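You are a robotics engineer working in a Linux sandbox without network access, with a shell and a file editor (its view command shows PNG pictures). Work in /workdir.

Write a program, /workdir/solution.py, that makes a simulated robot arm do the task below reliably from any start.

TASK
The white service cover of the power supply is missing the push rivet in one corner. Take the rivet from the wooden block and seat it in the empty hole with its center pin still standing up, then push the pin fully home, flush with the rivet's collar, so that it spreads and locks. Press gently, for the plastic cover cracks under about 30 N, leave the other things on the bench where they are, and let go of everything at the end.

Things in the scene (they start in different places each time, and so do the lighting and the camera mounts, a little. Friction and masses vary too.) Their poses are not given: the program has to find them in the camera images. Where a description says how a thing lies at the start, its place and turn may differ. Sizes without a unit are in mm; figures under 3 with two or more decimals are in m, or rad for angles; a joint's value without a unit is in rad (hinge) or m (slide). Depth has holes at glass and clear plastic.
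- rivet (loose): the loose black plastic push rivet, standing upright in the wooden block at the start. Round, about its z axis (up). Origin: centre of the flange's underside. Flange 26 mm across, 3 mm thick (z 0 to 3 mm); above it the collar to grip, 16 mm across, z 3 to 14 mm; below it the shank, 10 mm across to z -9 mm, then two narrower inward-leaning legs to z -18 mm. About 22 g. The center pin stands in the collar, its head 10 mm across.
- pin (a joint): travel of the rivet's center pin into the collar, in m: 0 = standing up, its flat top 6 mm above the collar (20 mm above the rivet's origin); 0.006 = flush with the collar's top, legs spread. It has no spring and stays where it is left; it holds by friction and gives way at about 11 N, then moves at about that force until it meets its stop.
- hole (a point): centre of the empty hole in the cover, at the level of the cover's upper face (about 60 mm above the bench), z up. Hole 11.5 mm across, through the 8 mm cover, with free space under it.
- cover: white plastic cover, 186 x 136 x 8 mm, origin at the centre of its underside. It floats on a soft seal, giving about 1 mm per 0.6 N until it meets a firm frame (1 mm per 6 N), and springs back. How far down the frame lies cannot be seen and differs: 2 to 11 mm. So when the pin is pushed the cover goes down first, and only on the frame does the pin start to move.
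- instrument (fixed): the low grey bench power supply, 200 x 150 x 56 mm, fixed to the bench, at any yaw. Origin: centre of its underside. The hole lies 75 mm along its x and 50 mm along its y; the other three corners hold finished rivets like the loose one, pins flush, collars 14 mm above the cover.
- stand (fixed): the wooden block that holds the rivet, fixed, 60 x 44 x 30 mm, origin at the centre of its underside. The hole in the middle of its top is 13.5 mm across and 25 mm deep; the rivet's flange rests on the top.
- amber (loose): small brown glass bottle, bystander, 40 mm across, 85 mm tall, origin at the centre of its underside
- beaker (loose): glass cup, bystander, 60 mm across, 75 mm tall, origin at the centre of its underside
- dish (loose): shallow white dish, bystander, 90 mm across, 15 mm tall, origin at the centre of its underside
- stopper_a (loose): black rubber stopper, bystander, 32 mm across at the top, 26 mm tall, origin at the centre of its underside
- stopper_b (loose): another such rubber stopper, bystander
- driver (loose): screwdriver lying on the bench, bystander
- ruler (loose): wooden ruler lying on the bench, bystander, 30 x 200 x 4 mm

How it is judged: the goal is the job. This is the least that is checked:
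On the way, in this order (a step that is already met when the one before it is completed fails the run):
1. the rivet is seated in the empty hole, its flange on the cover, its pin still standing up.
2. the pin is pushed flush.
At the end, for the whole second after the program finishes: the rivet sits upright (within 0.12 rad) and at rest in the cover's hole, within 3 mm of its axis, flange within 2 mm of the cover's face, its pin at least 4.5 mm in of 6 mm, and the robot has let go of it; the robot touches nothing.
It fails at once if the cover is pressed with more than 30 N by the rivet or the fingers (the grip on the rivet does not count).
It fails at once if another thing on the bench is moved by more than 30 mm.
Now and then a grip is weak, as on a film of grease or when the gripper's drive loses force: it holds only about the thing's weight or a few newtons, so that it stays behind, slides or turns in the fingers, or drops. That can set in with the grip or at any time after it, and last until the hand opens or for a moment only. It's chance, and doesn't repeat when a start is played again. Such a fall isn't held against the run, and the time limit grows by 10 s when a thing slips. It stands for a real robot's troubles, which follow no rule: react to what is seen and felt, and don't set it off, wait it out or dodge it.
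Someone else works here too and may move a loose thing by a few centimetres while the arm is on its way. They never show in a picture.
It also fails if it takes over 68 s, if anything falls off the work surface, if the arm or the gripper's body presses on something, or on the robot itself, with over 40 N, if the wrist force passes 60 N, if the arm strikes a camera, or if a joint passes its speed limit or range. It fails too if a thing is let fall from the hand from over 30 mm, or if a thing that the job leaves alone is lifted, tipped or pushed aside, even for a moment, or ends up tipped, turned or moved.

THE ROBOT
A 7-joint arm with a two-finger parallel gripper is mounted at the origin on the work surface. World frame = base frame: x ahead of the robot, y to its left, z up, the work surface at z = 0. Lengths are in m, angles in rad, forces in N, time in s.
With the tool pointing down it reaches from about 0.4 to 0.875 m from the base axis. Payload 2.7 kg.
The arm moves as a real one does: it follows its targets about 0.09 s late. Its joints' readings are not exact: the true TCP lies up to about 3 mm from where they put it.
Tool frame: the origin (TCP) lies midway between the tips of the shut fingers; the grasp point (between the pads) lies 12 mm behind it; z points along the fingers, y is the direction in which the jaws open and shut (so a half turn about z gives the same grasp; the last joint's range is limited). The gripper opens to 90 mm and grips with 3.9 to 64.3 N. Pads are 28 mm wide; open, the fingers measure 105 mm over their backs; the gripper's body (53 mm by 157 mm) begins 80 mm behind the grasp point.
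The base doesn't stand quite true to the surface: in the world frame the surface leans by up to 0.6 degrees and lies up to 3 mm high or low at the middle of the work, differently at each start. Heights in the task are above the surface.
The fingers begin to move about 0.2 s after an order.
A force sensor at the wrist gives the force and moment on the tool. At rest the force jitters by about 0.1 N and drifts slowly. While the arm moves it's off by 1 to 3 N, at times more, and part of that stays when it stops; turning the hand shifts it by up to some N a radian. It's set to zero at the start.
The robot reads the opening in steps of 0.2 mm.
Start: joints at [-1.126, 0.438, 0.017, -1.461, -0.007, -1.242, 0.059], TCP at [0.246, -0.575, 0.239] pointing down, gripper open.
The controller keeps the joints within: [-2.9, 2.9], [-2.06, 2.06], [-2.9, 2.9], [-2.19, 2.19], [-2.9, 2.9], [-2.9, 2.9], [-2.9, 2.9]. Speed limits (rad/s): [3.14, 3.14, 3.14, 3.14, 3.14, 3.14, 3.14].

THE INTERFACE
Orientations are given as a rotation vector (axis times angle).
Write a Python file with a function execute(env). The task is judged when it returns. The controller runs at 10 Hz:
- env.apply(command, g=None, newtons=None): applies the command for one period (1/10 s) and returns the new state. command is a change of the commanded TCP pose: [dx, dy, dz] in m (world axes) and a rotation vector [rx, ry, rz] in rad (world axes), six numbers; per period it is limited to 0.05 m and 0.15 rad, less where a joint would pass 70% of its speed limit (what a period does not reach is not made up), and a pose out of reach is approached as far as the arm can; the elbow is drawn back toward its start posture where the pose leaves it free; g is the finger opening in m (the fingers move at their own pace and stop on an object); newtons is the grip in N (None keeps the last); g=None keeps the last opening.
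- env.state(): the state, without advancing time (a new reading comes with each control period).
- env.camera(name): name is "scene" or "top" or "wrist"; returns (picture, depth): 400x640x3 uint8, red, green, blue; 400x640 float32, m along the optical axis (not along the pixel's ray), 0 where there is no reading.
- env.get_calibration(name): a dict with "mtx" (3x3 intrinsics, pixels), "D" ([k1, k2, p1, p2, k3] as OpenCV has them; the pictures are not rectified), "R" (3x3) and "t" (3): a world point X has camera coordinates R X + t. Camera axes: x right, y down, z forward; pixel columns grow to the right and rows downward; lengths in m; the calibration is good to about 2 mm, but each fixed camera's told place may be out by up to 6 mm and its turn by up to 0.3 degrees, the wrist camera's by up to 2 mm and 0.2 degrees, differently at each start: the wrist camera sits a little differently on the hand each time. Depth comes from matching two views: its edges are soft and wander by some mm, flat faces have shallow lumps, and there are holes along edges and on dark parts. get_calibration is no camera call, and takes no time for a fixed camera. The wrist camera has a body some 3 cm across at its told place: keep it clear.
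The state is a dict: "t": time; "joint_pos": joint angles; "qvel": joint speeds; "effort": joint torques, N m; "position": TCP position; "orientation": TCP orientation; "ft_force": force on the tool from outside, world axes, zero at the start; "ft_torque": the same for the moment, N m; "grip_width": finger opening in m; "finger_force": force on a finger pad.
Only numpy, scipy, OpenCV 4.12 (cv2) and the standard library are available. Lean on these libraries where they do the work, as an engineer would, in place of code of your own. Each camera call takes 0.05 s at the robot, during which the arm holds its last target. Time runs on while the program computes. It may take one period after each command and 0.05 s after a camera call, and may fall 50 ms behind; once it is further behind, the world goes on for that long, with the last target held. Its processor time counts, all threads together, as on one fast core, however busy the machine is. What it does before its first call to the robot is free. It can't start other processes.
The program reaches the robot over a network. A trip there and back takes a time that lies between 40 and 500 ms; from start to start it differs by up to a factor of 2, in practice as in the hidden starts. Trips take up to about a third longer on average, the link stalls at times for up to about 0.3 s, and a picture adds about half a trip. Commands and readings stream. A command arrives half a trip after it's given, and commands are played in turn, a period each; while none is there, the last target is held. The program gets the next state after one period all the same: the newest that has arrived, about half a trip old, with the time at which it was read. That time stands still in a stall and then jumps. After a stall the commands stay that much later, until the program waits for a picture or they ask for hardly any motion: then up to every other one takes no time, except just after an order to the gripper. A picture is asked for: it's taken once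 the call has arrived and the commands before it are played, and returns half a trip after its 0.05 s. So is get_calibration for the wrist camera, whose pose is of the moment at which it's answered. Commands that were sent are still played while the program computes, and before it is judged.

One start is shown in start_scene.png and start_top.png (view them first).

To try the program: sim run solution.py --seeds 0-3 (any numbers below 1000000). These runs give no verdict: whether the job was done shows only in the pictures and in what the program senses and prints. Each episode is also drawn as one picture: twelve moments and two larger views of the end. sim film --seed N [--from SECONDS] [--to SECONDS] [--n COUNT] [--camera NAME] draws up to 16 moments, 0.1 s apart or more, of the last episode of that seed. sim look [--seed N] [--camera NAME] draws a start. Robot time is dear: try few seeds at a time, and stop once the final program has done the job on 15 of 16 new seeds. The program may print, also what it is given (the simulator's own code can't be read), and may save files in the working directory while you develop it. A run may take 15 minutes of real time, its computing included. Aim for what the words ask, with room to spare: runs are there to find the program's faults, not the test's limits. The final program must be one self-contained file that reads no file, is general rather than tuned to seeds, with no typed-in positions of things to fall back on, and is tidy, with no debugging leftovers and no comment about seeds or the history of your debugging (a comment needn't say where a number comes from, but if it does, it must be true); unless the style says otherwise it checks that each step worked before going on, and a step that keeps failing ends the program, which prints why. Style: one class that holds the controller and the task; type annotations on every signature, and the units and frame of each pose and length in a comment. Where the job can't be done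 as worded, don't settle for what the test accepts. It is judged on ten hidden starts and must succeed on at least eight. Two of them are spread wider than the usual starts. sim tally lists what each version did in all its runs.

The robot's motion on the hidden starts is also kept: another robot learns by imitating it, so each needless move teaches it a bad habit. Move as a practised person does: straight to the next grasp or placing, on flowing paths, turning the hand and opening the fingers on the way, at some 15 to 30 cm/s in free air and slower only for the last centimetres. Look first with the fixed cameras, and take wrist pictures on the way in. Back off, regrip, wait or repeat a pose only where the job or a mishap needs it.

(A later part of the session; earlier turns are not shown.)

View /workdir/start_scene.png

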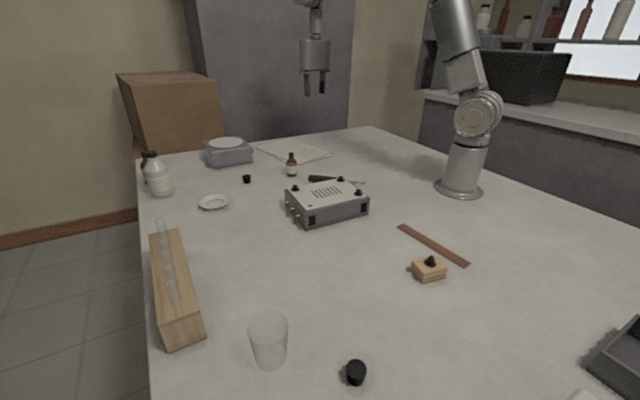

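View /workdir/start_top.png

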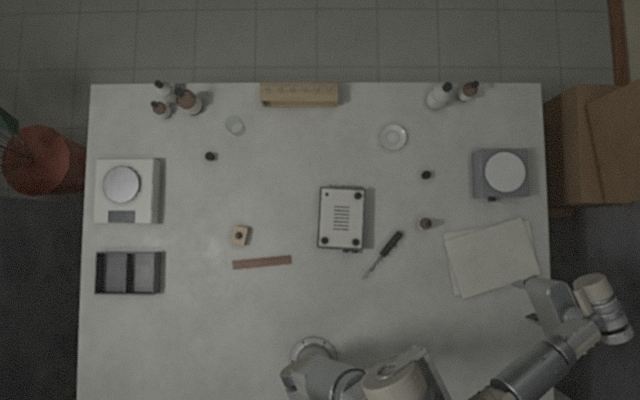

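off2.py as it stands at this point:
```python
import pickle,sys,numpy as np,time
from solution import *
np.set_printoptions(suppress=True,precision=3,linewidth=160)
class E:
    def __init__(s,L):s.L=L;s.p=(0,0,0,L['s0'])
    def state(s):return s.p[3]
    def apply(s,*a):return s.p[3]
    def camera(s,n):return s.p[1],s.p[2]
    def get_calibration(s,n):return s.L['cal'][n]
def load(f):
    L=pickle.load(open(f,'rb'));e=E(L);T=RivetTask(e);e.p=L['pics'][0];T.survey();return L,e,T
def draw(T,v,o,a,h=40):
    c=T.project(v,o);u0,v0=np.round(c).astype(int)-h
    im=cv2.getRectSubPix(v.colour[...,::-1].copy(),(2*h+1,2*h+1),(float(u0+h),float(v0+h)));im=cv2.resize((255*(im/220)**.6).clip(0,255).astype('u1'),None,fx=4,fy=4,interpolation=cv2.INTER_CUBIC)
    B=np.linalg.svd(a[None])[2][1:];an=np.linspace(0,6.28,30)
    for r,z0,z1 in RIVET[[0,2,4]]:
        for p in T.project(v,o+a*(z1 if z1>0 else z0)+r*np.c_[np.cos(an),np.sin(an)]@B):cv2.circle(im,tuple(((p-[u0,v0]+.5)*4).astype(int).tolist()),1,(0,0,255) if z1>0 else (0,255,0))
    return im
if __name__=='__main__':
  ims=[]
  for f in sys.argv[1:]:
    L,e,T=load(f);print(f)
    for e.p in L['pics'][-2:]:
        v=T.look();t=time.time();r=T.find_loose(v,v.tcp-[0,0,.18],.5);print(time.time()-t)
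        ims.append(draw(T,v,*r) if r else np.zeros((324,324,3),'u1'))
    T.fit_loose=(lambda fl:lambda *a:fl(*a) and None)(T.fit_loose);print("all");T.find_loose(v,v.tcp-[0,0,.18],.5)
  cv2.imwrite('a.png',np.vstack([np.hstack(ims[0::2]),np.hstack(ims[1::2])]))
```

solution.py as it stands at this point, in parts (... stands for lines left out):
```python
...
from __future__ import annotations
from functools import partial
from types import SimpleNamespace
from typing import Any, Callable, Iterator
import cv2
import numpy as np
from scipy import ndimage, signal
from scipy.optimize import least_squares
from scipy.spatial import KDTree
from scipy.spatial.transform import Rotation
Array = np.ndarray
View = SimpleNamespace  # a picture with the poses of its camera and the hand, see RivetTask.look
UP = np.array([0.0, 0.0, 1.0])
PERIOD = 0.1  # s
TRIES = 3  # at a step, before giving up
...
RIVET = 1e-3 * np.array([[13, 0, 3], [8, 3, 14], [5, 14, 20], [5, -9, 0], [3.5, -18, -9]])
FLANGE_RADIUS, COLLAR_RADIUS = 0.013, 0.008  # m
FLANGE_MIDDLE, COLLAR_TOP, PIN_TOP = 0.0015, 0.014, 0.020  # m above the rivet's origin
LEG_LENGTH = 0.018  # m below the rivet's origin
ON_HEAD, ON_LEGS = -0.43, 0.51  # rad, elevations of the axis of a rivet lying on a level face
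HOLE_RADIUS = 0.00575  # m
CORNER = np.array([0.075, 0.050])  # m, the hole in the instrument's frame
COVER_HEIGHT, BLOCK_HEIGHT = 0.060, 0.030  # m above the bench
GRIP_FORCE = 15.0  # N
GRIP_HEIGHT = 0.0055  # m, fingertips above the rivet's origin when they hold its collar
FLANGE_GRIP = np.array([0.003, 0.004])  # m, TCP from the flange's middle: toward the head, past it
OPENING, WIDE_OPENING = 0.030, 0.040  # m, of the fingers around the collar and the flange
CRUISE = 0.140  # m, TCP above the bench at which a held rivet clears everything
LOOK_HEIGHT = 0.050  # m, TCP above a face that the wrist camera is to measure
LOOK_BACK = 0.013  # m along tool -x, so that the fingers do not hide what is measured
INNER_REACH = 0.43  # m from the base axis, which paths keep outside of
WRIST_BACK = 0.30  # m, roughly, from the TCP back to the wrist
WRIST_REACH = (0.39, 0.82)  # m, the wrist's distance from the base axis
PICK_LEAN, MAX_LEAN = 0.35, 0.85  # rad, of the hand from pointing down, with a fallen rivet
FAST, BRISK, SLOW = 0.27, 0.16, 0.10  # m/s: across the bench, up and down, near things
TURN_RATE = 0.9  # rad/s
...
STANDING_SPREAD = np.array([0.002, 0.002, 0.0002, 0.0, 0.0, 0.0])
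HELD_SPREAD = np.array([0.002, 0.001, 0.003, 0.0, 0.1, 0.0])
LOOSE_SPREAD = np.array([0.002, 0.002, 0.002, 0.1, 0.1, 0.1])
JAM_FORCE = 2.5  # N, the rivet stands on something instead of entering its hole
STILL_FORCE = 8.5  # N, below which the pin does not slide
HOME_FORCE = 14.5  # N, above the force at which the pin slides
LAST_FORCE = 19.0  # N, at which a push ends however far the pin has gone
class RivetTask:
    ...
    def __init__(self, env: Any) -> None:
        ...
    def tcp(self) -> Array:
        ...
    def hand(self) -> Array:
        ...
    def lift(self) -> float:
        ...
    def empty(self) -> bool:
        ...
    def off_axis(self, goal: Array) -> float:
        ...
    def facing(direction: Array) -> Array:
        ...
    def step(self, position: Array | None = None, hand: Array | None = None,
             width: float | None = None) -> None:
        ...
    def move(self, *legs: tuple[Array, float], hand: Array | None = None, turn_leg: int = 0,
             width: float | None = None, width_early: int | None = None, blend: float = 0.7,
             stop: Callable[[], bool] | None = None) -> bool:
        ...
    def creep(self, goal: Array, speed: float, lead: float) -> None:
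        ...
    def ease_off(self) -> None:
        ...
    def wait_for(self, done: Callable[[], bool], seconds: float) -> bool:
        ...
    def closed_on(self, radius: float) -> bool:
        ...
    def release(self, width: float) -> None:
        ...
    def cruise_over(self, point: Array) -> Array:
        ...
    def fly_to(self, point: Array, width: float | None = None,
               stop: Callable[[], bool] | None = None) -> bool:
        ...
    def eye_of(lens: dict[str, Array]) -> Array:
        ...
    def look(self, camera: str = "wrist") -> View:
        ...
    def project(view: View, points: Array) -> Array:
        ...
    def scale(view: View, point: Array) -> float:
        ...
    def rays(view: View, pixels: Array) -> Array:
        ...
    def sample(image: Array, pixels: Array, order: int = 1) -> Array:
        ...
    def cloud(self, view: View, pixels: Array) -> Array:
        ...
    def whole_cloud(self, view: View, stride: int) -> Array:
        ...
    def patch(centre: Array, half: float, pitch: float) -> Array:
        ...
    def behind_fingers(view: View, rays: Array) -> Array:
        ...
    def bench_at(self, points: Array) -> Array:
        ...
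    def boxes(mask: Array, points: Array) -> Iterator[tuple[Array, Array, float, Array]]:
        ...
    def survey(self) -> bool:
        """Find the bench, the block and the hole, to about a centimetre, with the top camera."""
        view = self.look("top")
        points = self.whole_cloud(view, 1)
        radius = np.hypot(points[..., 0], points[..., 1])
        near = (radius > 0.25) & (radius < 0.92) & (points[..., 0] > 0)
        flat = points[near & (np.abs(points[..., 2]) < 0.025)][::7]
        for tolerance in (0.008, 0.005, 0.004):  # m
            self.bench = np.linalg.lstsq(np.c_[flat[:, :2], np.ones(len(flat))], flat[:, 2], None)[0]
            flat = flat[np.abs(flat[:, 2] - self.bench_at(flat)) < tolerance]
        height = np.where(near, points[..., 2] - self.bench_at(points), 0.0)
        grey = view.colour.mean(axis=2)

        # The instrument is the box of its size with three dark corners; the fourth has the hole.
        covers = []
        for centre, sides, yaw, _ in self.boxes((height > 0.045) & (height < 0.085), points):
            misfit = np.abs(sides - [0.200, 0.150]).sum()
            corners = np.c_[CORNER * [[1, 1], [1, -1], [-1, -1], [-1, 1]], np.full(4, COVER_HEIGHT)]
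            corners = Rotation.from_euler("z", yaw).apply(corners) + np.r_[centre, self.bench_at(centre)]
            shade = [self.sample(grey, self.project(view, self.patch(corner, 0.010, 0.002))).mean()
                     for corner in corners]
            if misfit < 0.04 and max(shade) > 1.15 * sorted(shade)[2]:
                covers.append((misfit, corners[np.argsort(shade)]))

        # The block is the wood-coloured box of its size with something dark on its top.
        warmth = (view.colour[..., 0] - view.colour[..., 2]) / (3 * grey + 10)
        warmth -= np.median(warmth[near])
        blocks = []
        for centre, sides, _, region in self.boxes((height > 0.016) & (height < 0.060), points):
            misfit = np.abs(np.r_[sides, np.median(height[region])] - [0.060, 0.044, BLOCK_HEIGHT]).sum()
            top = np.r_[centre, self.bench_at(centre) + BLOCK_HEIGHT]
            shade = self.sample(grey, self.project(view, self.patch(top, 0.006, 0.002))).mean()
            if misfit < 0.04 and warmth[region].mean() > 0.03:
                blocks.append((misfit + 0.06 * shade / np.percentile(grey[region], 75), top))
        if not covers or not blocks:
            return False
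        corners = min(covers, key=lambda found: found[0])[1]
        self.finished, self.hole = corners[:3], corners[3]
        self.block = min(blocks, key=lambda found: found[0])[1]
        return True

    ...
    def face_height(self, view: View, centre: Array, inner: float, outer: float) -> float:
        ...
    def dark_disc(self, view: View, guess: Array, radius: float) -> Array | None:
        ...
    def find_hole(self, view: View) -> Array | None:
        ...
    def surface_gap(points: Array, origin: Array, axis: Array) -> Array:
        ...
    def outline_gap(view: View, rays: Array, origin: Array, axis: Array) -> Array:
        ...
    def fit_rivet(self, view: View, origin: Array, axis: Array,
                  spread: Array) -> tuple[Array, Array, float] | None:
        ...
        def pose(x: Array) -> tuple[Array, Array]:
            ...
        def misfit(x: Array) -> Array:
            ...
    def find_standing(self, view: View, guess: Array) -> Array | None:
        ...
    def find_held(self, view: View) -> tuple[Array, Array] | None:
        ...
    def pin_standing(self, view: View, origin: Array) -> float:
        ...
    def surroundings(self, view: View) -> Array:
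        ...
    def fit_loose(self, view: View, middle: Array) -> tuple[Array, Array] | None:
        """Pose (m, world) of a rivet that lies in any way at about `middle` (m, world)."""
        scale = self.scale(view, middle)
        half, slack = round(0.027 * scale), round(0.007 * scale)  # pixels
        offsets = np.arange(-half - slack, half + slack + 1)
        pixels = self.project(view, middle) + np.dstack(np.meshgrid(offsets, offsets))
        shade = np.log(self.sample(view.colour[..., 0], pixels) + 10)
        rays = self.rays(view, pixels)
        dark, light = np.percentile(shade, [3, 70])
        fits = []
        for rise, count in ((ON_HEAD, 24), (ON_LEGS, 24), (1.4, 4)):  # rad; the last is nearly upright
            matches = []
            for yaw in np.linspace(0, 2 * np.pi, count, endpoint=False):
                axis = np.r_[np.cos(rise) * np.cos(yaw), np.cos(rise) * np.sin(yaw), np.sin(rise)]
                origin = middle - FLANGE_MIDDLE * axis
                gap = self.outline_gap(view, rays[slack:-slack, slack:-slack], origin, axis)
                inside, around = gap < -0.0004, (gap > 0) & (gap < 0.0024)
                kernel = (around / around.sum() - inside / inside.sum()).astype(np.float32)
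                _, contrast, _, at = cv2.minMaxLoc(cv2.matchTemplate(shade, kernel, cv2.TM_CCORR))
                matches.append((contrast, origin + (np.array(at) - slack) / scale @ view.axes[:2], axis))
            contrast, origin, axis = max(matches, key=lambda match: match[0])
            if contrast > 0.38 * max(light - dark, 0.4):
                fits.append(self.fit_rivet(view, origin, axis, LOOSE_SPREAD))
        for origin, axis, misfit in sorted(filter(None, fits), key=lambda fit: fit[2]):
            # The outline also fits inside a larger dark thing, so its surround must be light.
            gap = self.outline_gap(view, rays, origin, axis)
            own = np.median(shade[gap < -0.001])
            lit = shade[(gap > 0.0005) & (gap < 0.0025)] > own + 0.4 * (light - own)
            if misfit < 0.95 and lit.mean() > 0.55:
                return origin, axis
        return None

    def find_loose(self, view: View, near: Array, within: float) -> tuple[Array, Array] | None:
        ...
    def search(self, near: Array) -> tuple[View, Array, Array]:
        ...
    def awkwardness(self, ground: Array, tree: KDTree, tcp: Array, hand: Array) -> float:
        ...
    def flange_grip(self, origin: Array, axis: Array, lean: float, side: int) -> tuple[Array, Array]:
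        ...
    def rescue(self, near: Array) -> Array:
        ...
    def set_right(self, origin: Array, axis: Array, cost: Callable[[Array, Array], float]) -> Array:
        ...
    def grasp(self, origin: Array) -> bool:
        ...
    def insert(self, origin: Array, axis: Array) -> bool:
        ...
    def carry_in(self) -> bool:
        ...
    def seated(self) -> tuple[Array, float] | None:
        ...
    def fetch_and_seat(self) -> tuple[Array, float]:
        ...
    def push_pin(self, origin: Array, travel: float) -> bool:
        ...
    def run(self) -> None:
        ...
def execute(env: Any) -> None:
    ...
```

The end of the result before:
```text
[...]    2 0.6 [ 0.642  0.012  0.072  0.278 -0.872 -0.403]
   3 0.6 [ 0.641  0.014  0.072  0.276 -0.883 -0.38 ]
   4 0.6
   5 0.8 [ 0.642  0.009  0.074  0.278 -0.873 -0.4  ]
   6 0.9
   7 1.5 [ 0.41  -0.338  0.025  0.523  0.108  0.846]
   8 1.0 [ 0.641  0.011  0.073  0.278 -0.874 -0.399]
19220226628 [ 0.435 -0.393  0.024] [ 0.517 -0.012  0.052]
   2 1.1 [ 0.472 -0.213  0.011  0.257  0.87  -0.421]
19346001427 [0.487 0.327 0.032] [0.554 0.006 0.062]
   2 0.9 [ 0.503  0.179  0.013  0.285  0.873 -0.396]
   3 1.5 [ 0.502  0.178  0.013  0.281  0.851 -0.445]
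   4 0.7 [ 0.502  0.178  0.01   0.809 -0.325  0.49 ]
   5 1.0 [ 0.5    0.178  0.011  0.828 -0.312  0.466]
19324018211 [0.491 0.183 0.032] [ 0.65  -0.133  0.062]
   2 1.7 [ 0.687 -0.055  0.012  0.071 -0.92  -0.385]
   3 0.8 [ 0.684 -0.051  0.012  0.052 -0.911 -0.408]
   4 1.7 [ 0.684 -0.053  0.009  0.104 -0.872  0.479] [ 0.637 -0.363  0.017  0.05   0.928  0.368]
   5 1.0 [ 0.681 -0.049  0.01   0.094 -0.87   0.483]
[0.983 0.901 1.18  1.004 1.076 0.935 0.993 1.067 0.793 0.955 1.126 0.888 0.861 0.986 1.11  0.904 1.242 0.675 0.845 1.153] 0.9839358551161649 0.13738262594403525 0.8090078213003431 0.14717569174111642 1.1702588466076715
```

```bash
cd /workdir; sed -i 's/if misfit < 0.95 and lit.mean() > 0.55:/if misfit < 0.85 and lit.mean() > 0.65:/' solution.py; sim run solution.py --seeds 100-107
```

```text
seed 100: ran (21.55 s, 0.05 s of it while the program computed)
  peaks (forces smoothed over 0.04 s; joint_speed as a share of its limit): {'wrist_N': 17.91, 'joint_speed': 0.18}
  printed:
    The rivet is seated; its pin stands 6.3 mm out.
    The pin is flush.
seed 101: ran (21.33 s, 0.06 s of it while the program computed)
  peaks (forces smoothed over 0.04 s; joint_speed as a share of its limit): {'wrist_N': 17.29, 'joint_speed': 0.18}
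  printed:
    The rivet is seated; its pin stands 6.2 mm out.
    The pin is flush.
seed 102: ran (21.77 s, 0.05 s of it while the program computed)
  peaks (forces smoothed over 0.04 s; joint_speed as a share of its limit): {'wrist_N': 17.14, 'joint_speed': 0.19}
  printed:
    The rivet is seated; its pin stands 6.4 mm out.
    The pin is flush.
seed 103: ran (20.74 s, 0.05 s of it while the program computed)
  peaks (forces smoothed over 0.04 s; joint_speed as a share of its limit): {'wrist_N': 16.79, 'joint_speed': 0.17}
  printed:
    The rivet is seated; its pin stands 6.3 mm out.
    The pin is flush.
seed 104: ran (18.27 s, 0.06 s of it while the program computed)
  peaks (forces smoothed over 0.04 s; joint_speed as a share of its limit): {'wrist_N': 16.64, 'joint_speed': 0.16}
  printed:
    The rivet is seated; its pin stands 6.4 mm out.
    The pin is flush.
seed 105: ran (22.26 s, 0.05 s of it while the program computed)
  peaks (forces smoothed over 0.04 s; joint_speed as a share of its limit): {'wrist_N': 16.64, 'joint_speed': 0.18}
  printed:
    The rivet is seated; its pin stands 6.1 mm out.
    The pin is flush.
seed 106: ran (20.67 s, 0.05 s of it while the program computed)
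  peaks (forces smoothed over 0.04 s; joint_speed as a share of its limit): {'wrist_N': 16.12, 'joint_speed': 0.13}
  printed:
    The rivet is seated; its pin stands 6.3 mm out.
    The pin is flush.
seed 107: ran (19.13 s)
  peaks (forces smoothed over 0.04 s; joint_speed as a share of its limit): {'wrist_N': 16.42, 'joint_speed': 0.13}
  printed:
    The rivet is seated; its pin stands 6.3 mm out.
    The pin is flush.
seed 100 drawn, picture: /workdir/pics/film_53_100.png
seed 101 drawn, picture: /workdir/pics/film_53_101.png
seed 102 drawn, picture: /workdir/pics/film_53_102.png
seed 103 drawn, picture: /workdir/pics/film_53_103.png
seed 104 drawn, picture: /workdir/pics/film_53_104.png
seed 105 drawn, picture: /workdir/pics/film_53_105.png
seed 106 drawn, picture: /workdir/pics/film_53_106.png
seed 107 drawn, picture: /workdir/pics/film_53_107.png
8 run
```

```bash
cd /workdir; sim run solution.py --seeds 108-115
```

View /workdir/pics/film_53_105.png

```text
seed 108: ran (21.27 s, 0.07 s of it while the program computed)
  peaks (forces smoothed over 0.04 s; joint_speed as a share of its limit): {'wrist_N': 14.9, 'joint_speed': 0.18}
  printed:
    The rivet is seated; its pin stands 6.4 mm out.
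    The pin is flush.
seed 109: ran (22.21 s, 0.05 s of it while the program computed)
  peaks (forces smoothed over 0.04 s; joint_speed as a share of its limit): {'wrist_N': 16.65, 'joint_speed': 0.17}
  printed:
    The rivet is seated; its pin stands 6.5 mm out.
    The pin is flush.
seed 110: ran (21.47 s, 0.06 s of it while the program computed)
  peaks (forces smoothed over 0.04 s; joint_speed as a share of its limit): {'wrist_N': 16.59, 'joint_speed': 0.16}
  printed:
    The rivet is seated; its pin stands 6.1 mm out.
    The pin is flush.
seed 111: ran (19.97 s, 0.07 s of it while the program computed)
  peaks (forces smoothed over 0.04 s; joint_speed as a share of its limit): {'wrist_N': 16.58, 'joint_speed': 0.15}
  printed:
    The rivet is seated; its pin stands 6.4 mm out.
    The pin is flush.
seed 112: ran (19.55 s)
  peaks (forces smoothed over 0.04 s; joint_speed as a share of its limit): {'wrist_N': 15.97, 'joint_speed': 0.17}
  printed:
    The rivet is seated; its pin stands 6.3 mm out.
    The pin is flush.
seed 113: ran (18.78 s)
  peaks (forces smoothed over 0.04 s; joint_speed as a share of its limit): {'wrist_N': 16.5, 'joint_speed': 0.16}
  printed:
    The rivet is seated; its pin stands 6.5 mm out.
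    The pin is flush.
seed 114: ran (18.42 s, 0.05 s of it while the program computed)
  peaks (forces smoothed over 0.04 s; joint_speed as a share of its limit): {'wrist_N': 17.58, 'joint_speed': 0.16}
  printed:
    The rivet is seated; its pin stands 6.3 mm out.
    The pin is flush.
seed 115: ran (20.91 s, 0.05 s of it while the program computed)
  peaks (forces smoothed over 0.04 s; joint_speed as a share of its limit): {'wrist_N': 18.09, 'joint_speed': 0.19}
  printed:
    The rivet is seated; its pin stands 6.5 mm out.
    The pin is flush.
seed 108 drawn, picture: /workdir/pics/film_61_108.png
seed 109 drawn, picture: /workdir/pics/film_61_109.png
seed 110 drawn, picture: /workdir/pics/film_61_110.png
seed 111 drawn, picture: /workdir/pics/film_61_111.png
seed 112 drawn, picture: /workdir/pics/film_61_112.png
seed 113 drawn, picture: /workdir/pics/film_61_113.png
seed 114 drawn, picture: /workdir/pics/film_61_114.png
seed 115 drawn, picture: /workdir/pics/film_61_115.png
8 run
```

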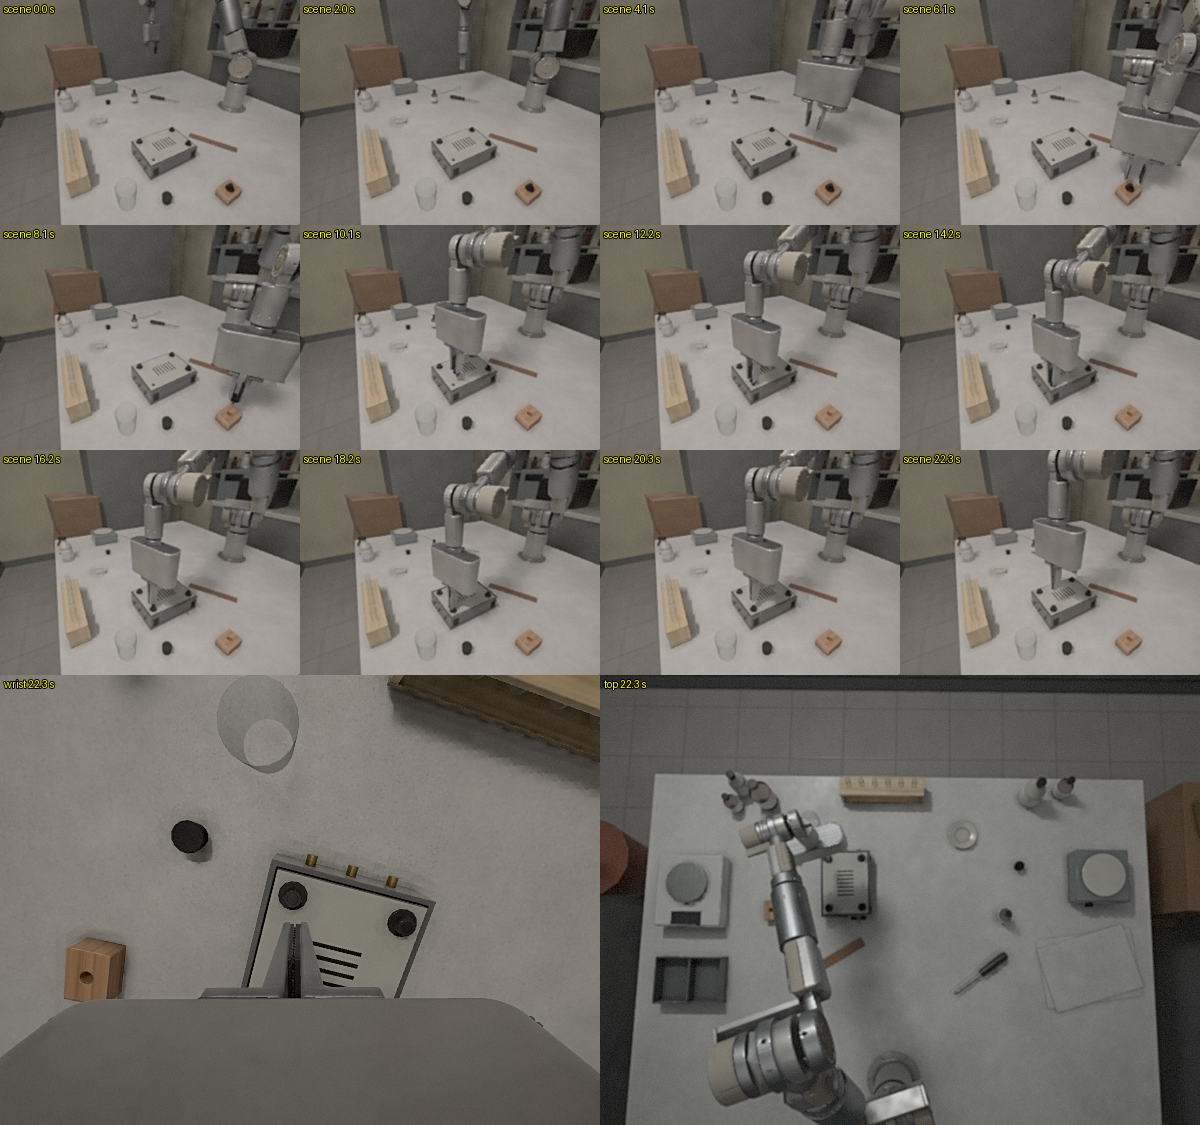

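```bash
cd /workdir; cat > fin.py <<'E'
from off2 import *
import glob,re
fs=sorted(glob.glob('pics/film_53_1*')+glob.glob('pics/film_61_1*'),key=lambda f:f[-7:]);T_=[]
for f in fs:
    im=cv2.imread(f);T_.append(np.hstack([im[65:225,20:300],im[515:675,920:1200],cv2.resize(im[855:935,253:333],(160,160),interpolation=cv2.INTER_CUBIC)]))
cv2.imwrite('a.png',(255*(np.vstack([np.hstack(T_[i:i+2]) for i in range(0,16,2)])/200)**.7).clip(0,255).astype('u1'))
E.get_calibration=lambda s,n:s.L['cal'].get(n,s.L['cal']['top'])
# replay of the rescue on the vent-slot drop
L,e,T=load('data/r_19264184501.pkl');pics=iter(L['pics'][2:4]);st=dict(e.p[3])
def ap(c,g=None,n=None):
    st['position']=st['position']+c[:3];st['orientation']=(Rotation.from_rotvec(c[3:])*Rotation.from_rotvec(st['orientation'])).as_rotvec()
    if g is not None:st['grip_width'],st['finger_force']=(max(g,.025),15. if g==0 else 0.)
    return dict(st)
def cam(n):
    p=next(pics);st.update(p[3]);T.target=st['position'].copy();T.target_hand=Rotation.from_rotvec(st['orientation']).as_matrix();return p[1],p[2]
e.apply=ap;e.camera=cam;e.state=lambda:dict(st);print('replay ->',T.rescue(np.array([.62,.06,.14])),T.hand[:,2])
# survey margins
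src=open('solution.py').read().replace("                covers.append(","                print('C %.3f %.2f'%(misfit,max(shade)/sorted(shade)[2]),end=' ')\n                covers.append(").replace("                blocks.append(","                print('B %.3f %.3f %.3f'%(misfit,warmth[region].mean(),misfit+.06*shade/np.percentile(grey[region],75)),end=' ')\n                blocks.append(")
M={};exec(src,M)
for f in sorted(glob.glob('data/r_*')):
    L=pickle.load(open(f,'rb'));e=E(L);T=M['RivetTask'](e);e.p=L['pics'][0];T.survey();print()
E
python3 fin.py; grep -n "print(" solution.py; awk 'length>112' solution.py; sim tally | tail -8
```

View /workdir/a.png

```text
replay -> [0.641 0.014 0.072] [ 0.186 -0.573 -0.798]
C 0.002 2.29 B 0.021 0.067 0.083 B 0.007 0.086 0.023 
C 0.006 1.92 B 0.003 0.087 0.019 
C 0.004 1.86 B 0.006 0.091 0.027 
C 0.001 2.10 B 0.010 0.099 0.027 
C 0.003 1.63 B 0.015 0.060 0.042 
C 0.003 1.96 B 0.007 0.073 0.037 
C 0.002 2.30 B 0.012 0.092 0.035 
C 0.007 2.11 B 0.027 0.076 0.080 B 0.010 0.103 0.024 
C 0.004 2.11 B 0.027 0.074 0.085 B 0.009 0.079 0.032 
C 0.005 1.92 B 0.017 0.079 0.030 
C 0.003 2.11 B 0.029 0.079 0.080 B 0.007 0.079 0.028 
C 0.003 1.75 B 0.005 0.072 0.030 
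C 0.007 2.47 B 0.009 0.107 0.025 
C 0.002 1.66 B 0.039 0.070 0.099 B 0.012 0.054 0.042 
C 0.006 1.84 B 0.013 0.062 0.041 
C 0.007 2.10 B 0.011 0.092 0.025 
C 0.003 2.02 B 0.032 0.078 0.084 B 0.016 0.080 0.036 
C 0.004 2.07 B 0.010 0.061 0.030 
C 0.003 1.76 B 0.010 0.052 0.040 
C 0.005 1.56 B 0.006 0.055 0.034 
C 0.002 1.64 B 0.014 0.044 0.051 
C 0.010 1.72 B 0.010 0.074 0.036 
C 0.008 2.17 B 0.023 0.058 0.043 
C 0.008 2.17 B 0.023 0.058 0.043 
C 0.005 1.74 B 0.038 0.084 0.083 B 0.010 0.058 0.033 
C 0.009 2.07 B 0.035 0.054 0.094 B 0.013 0.077 0.031 
C 0.005 1.56 B 0.006 0.055 0.034 
C 0.005 1.98 B 0.009 0.083 0.032 
C 0.006 1.75 B 0.031 0.063 0.085 B 0.014 0.063 0.041 
C 0.009 2.11 B 0.012 0.098 0.033 
C 0.001 1.78 B 0.030 0.075 0.082 B 0.005 0.074 0.029 
C 0.002 2.19 B 0.034 0.053 0.090 B 0.028 0.073 0.072 B 0.007 0.076 0.021 
C 0.005 1.70 B 0.011 0.084 0.029 
C 0.006 1.97 B 0.026 0.096 0.077 B 0.020 0.068 0.037 
734:            print("The rivet and the hole are not lined up; measuring again.")
765:                print("The rivet is in neither hole; picking it up.")
773:                print("The grip is not firm; taking hold again.")
776:                print("The rivet is out of the fingers.")
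819:        print(f"The rivet is seated; its pin stands {1000 * standing:.1f} mm out.")
823:        print("The pin is flush.")
831:        print(f"Stopped: {error}.")
version 1, probe.py: 6 runs, on seeds 0-5; peak wrist force 0 N, highest fall 0 mm, largest shift of a thing to be left alone 0 mm
version 2, explore.py: 4 runs, on seeds 0-3; peak wrist force 3 N, highest fall 0 mm, largest shift of a thing to be left alone 0 mm
version 3, dev.py: 10 runs, on seeds 0-9; peak wrist force 25 N, highest fall 0 mm, largest shift of a thing to be left alone 0 mm
version 4, dev.py: 17 runs, on seeds 10-24; peak wrist force 19 N, highest fall 91 mm, largest shift of a thing to be left alone 4 mm
version 5, reach.py: 1 runs, on seeds 0; peak wrist force 1 N, highest fall 0 mm, largest shift of a thing to be left alone 0 mm
version 6, dev.py: 7 runs, on seeds 25-31; peak wrist force 22 N, highest fall 91 mm, largest shift of a thing to be left alone 0 mm
version 7, solution.py as it stands: 16 runs, on seeds 100-115; peak wrist force 18 N, highest fall 0 mm, largest shift of a thing to be left alone 0 mm
```

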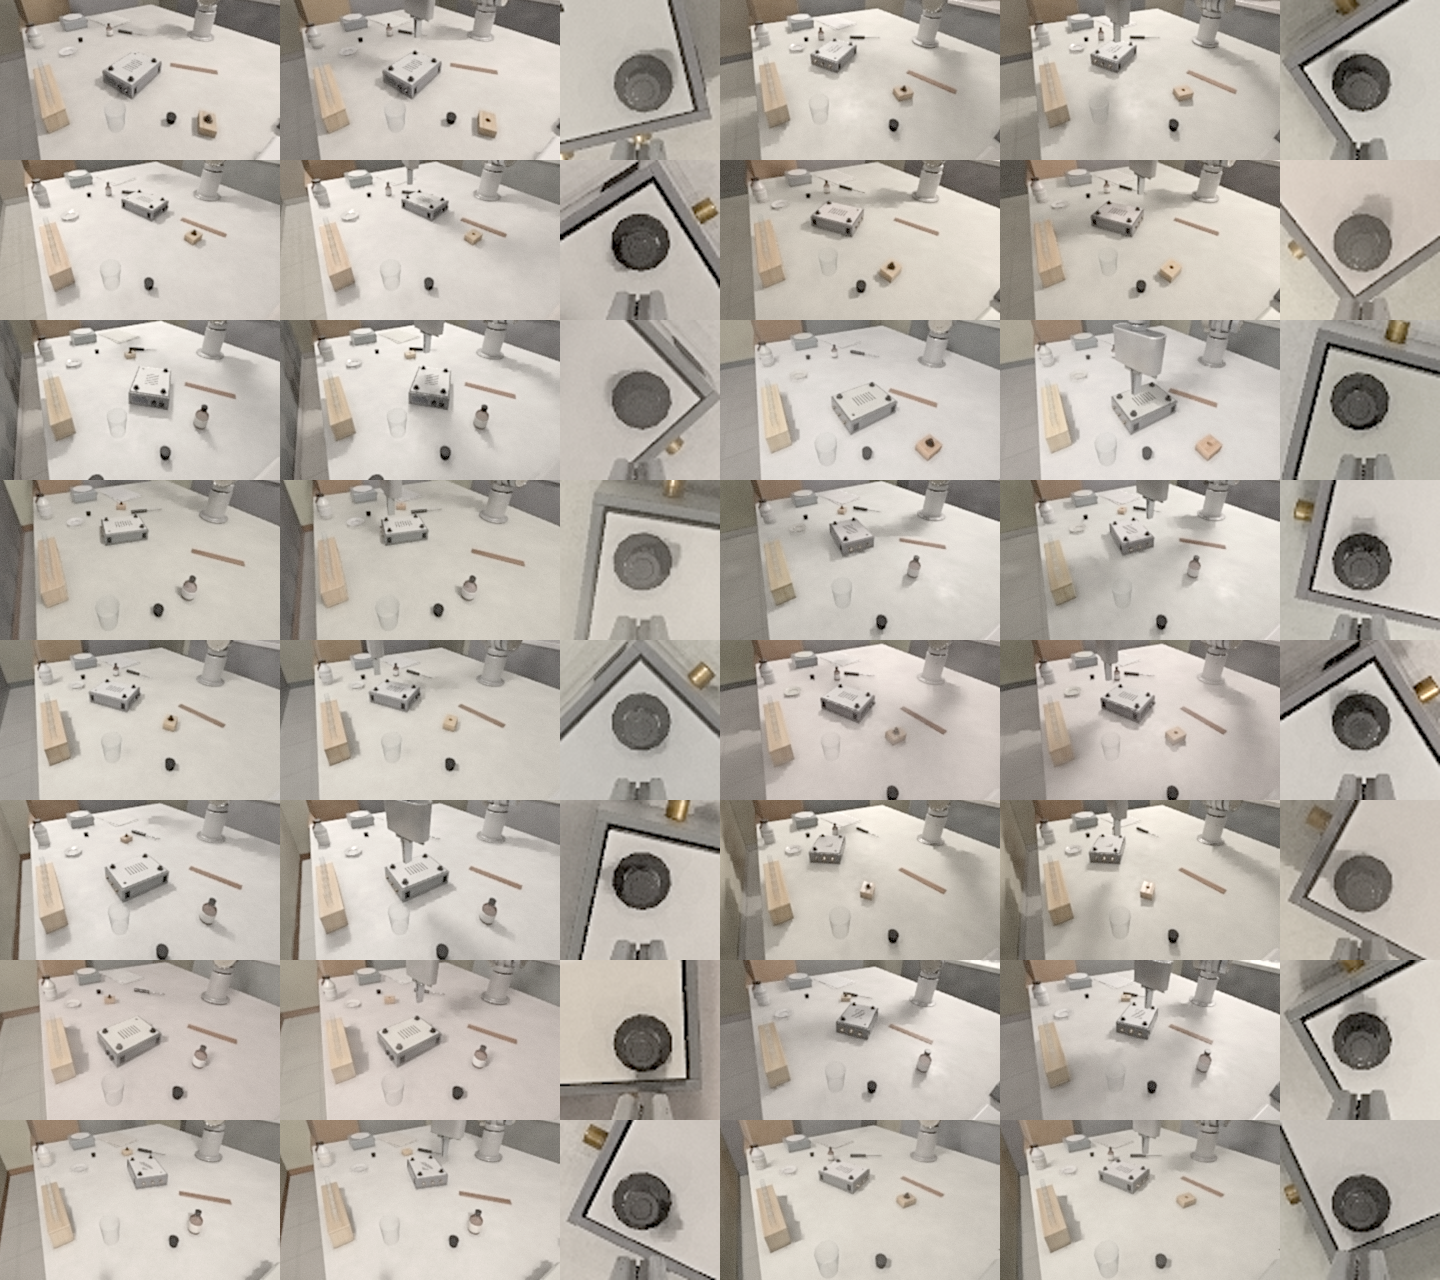

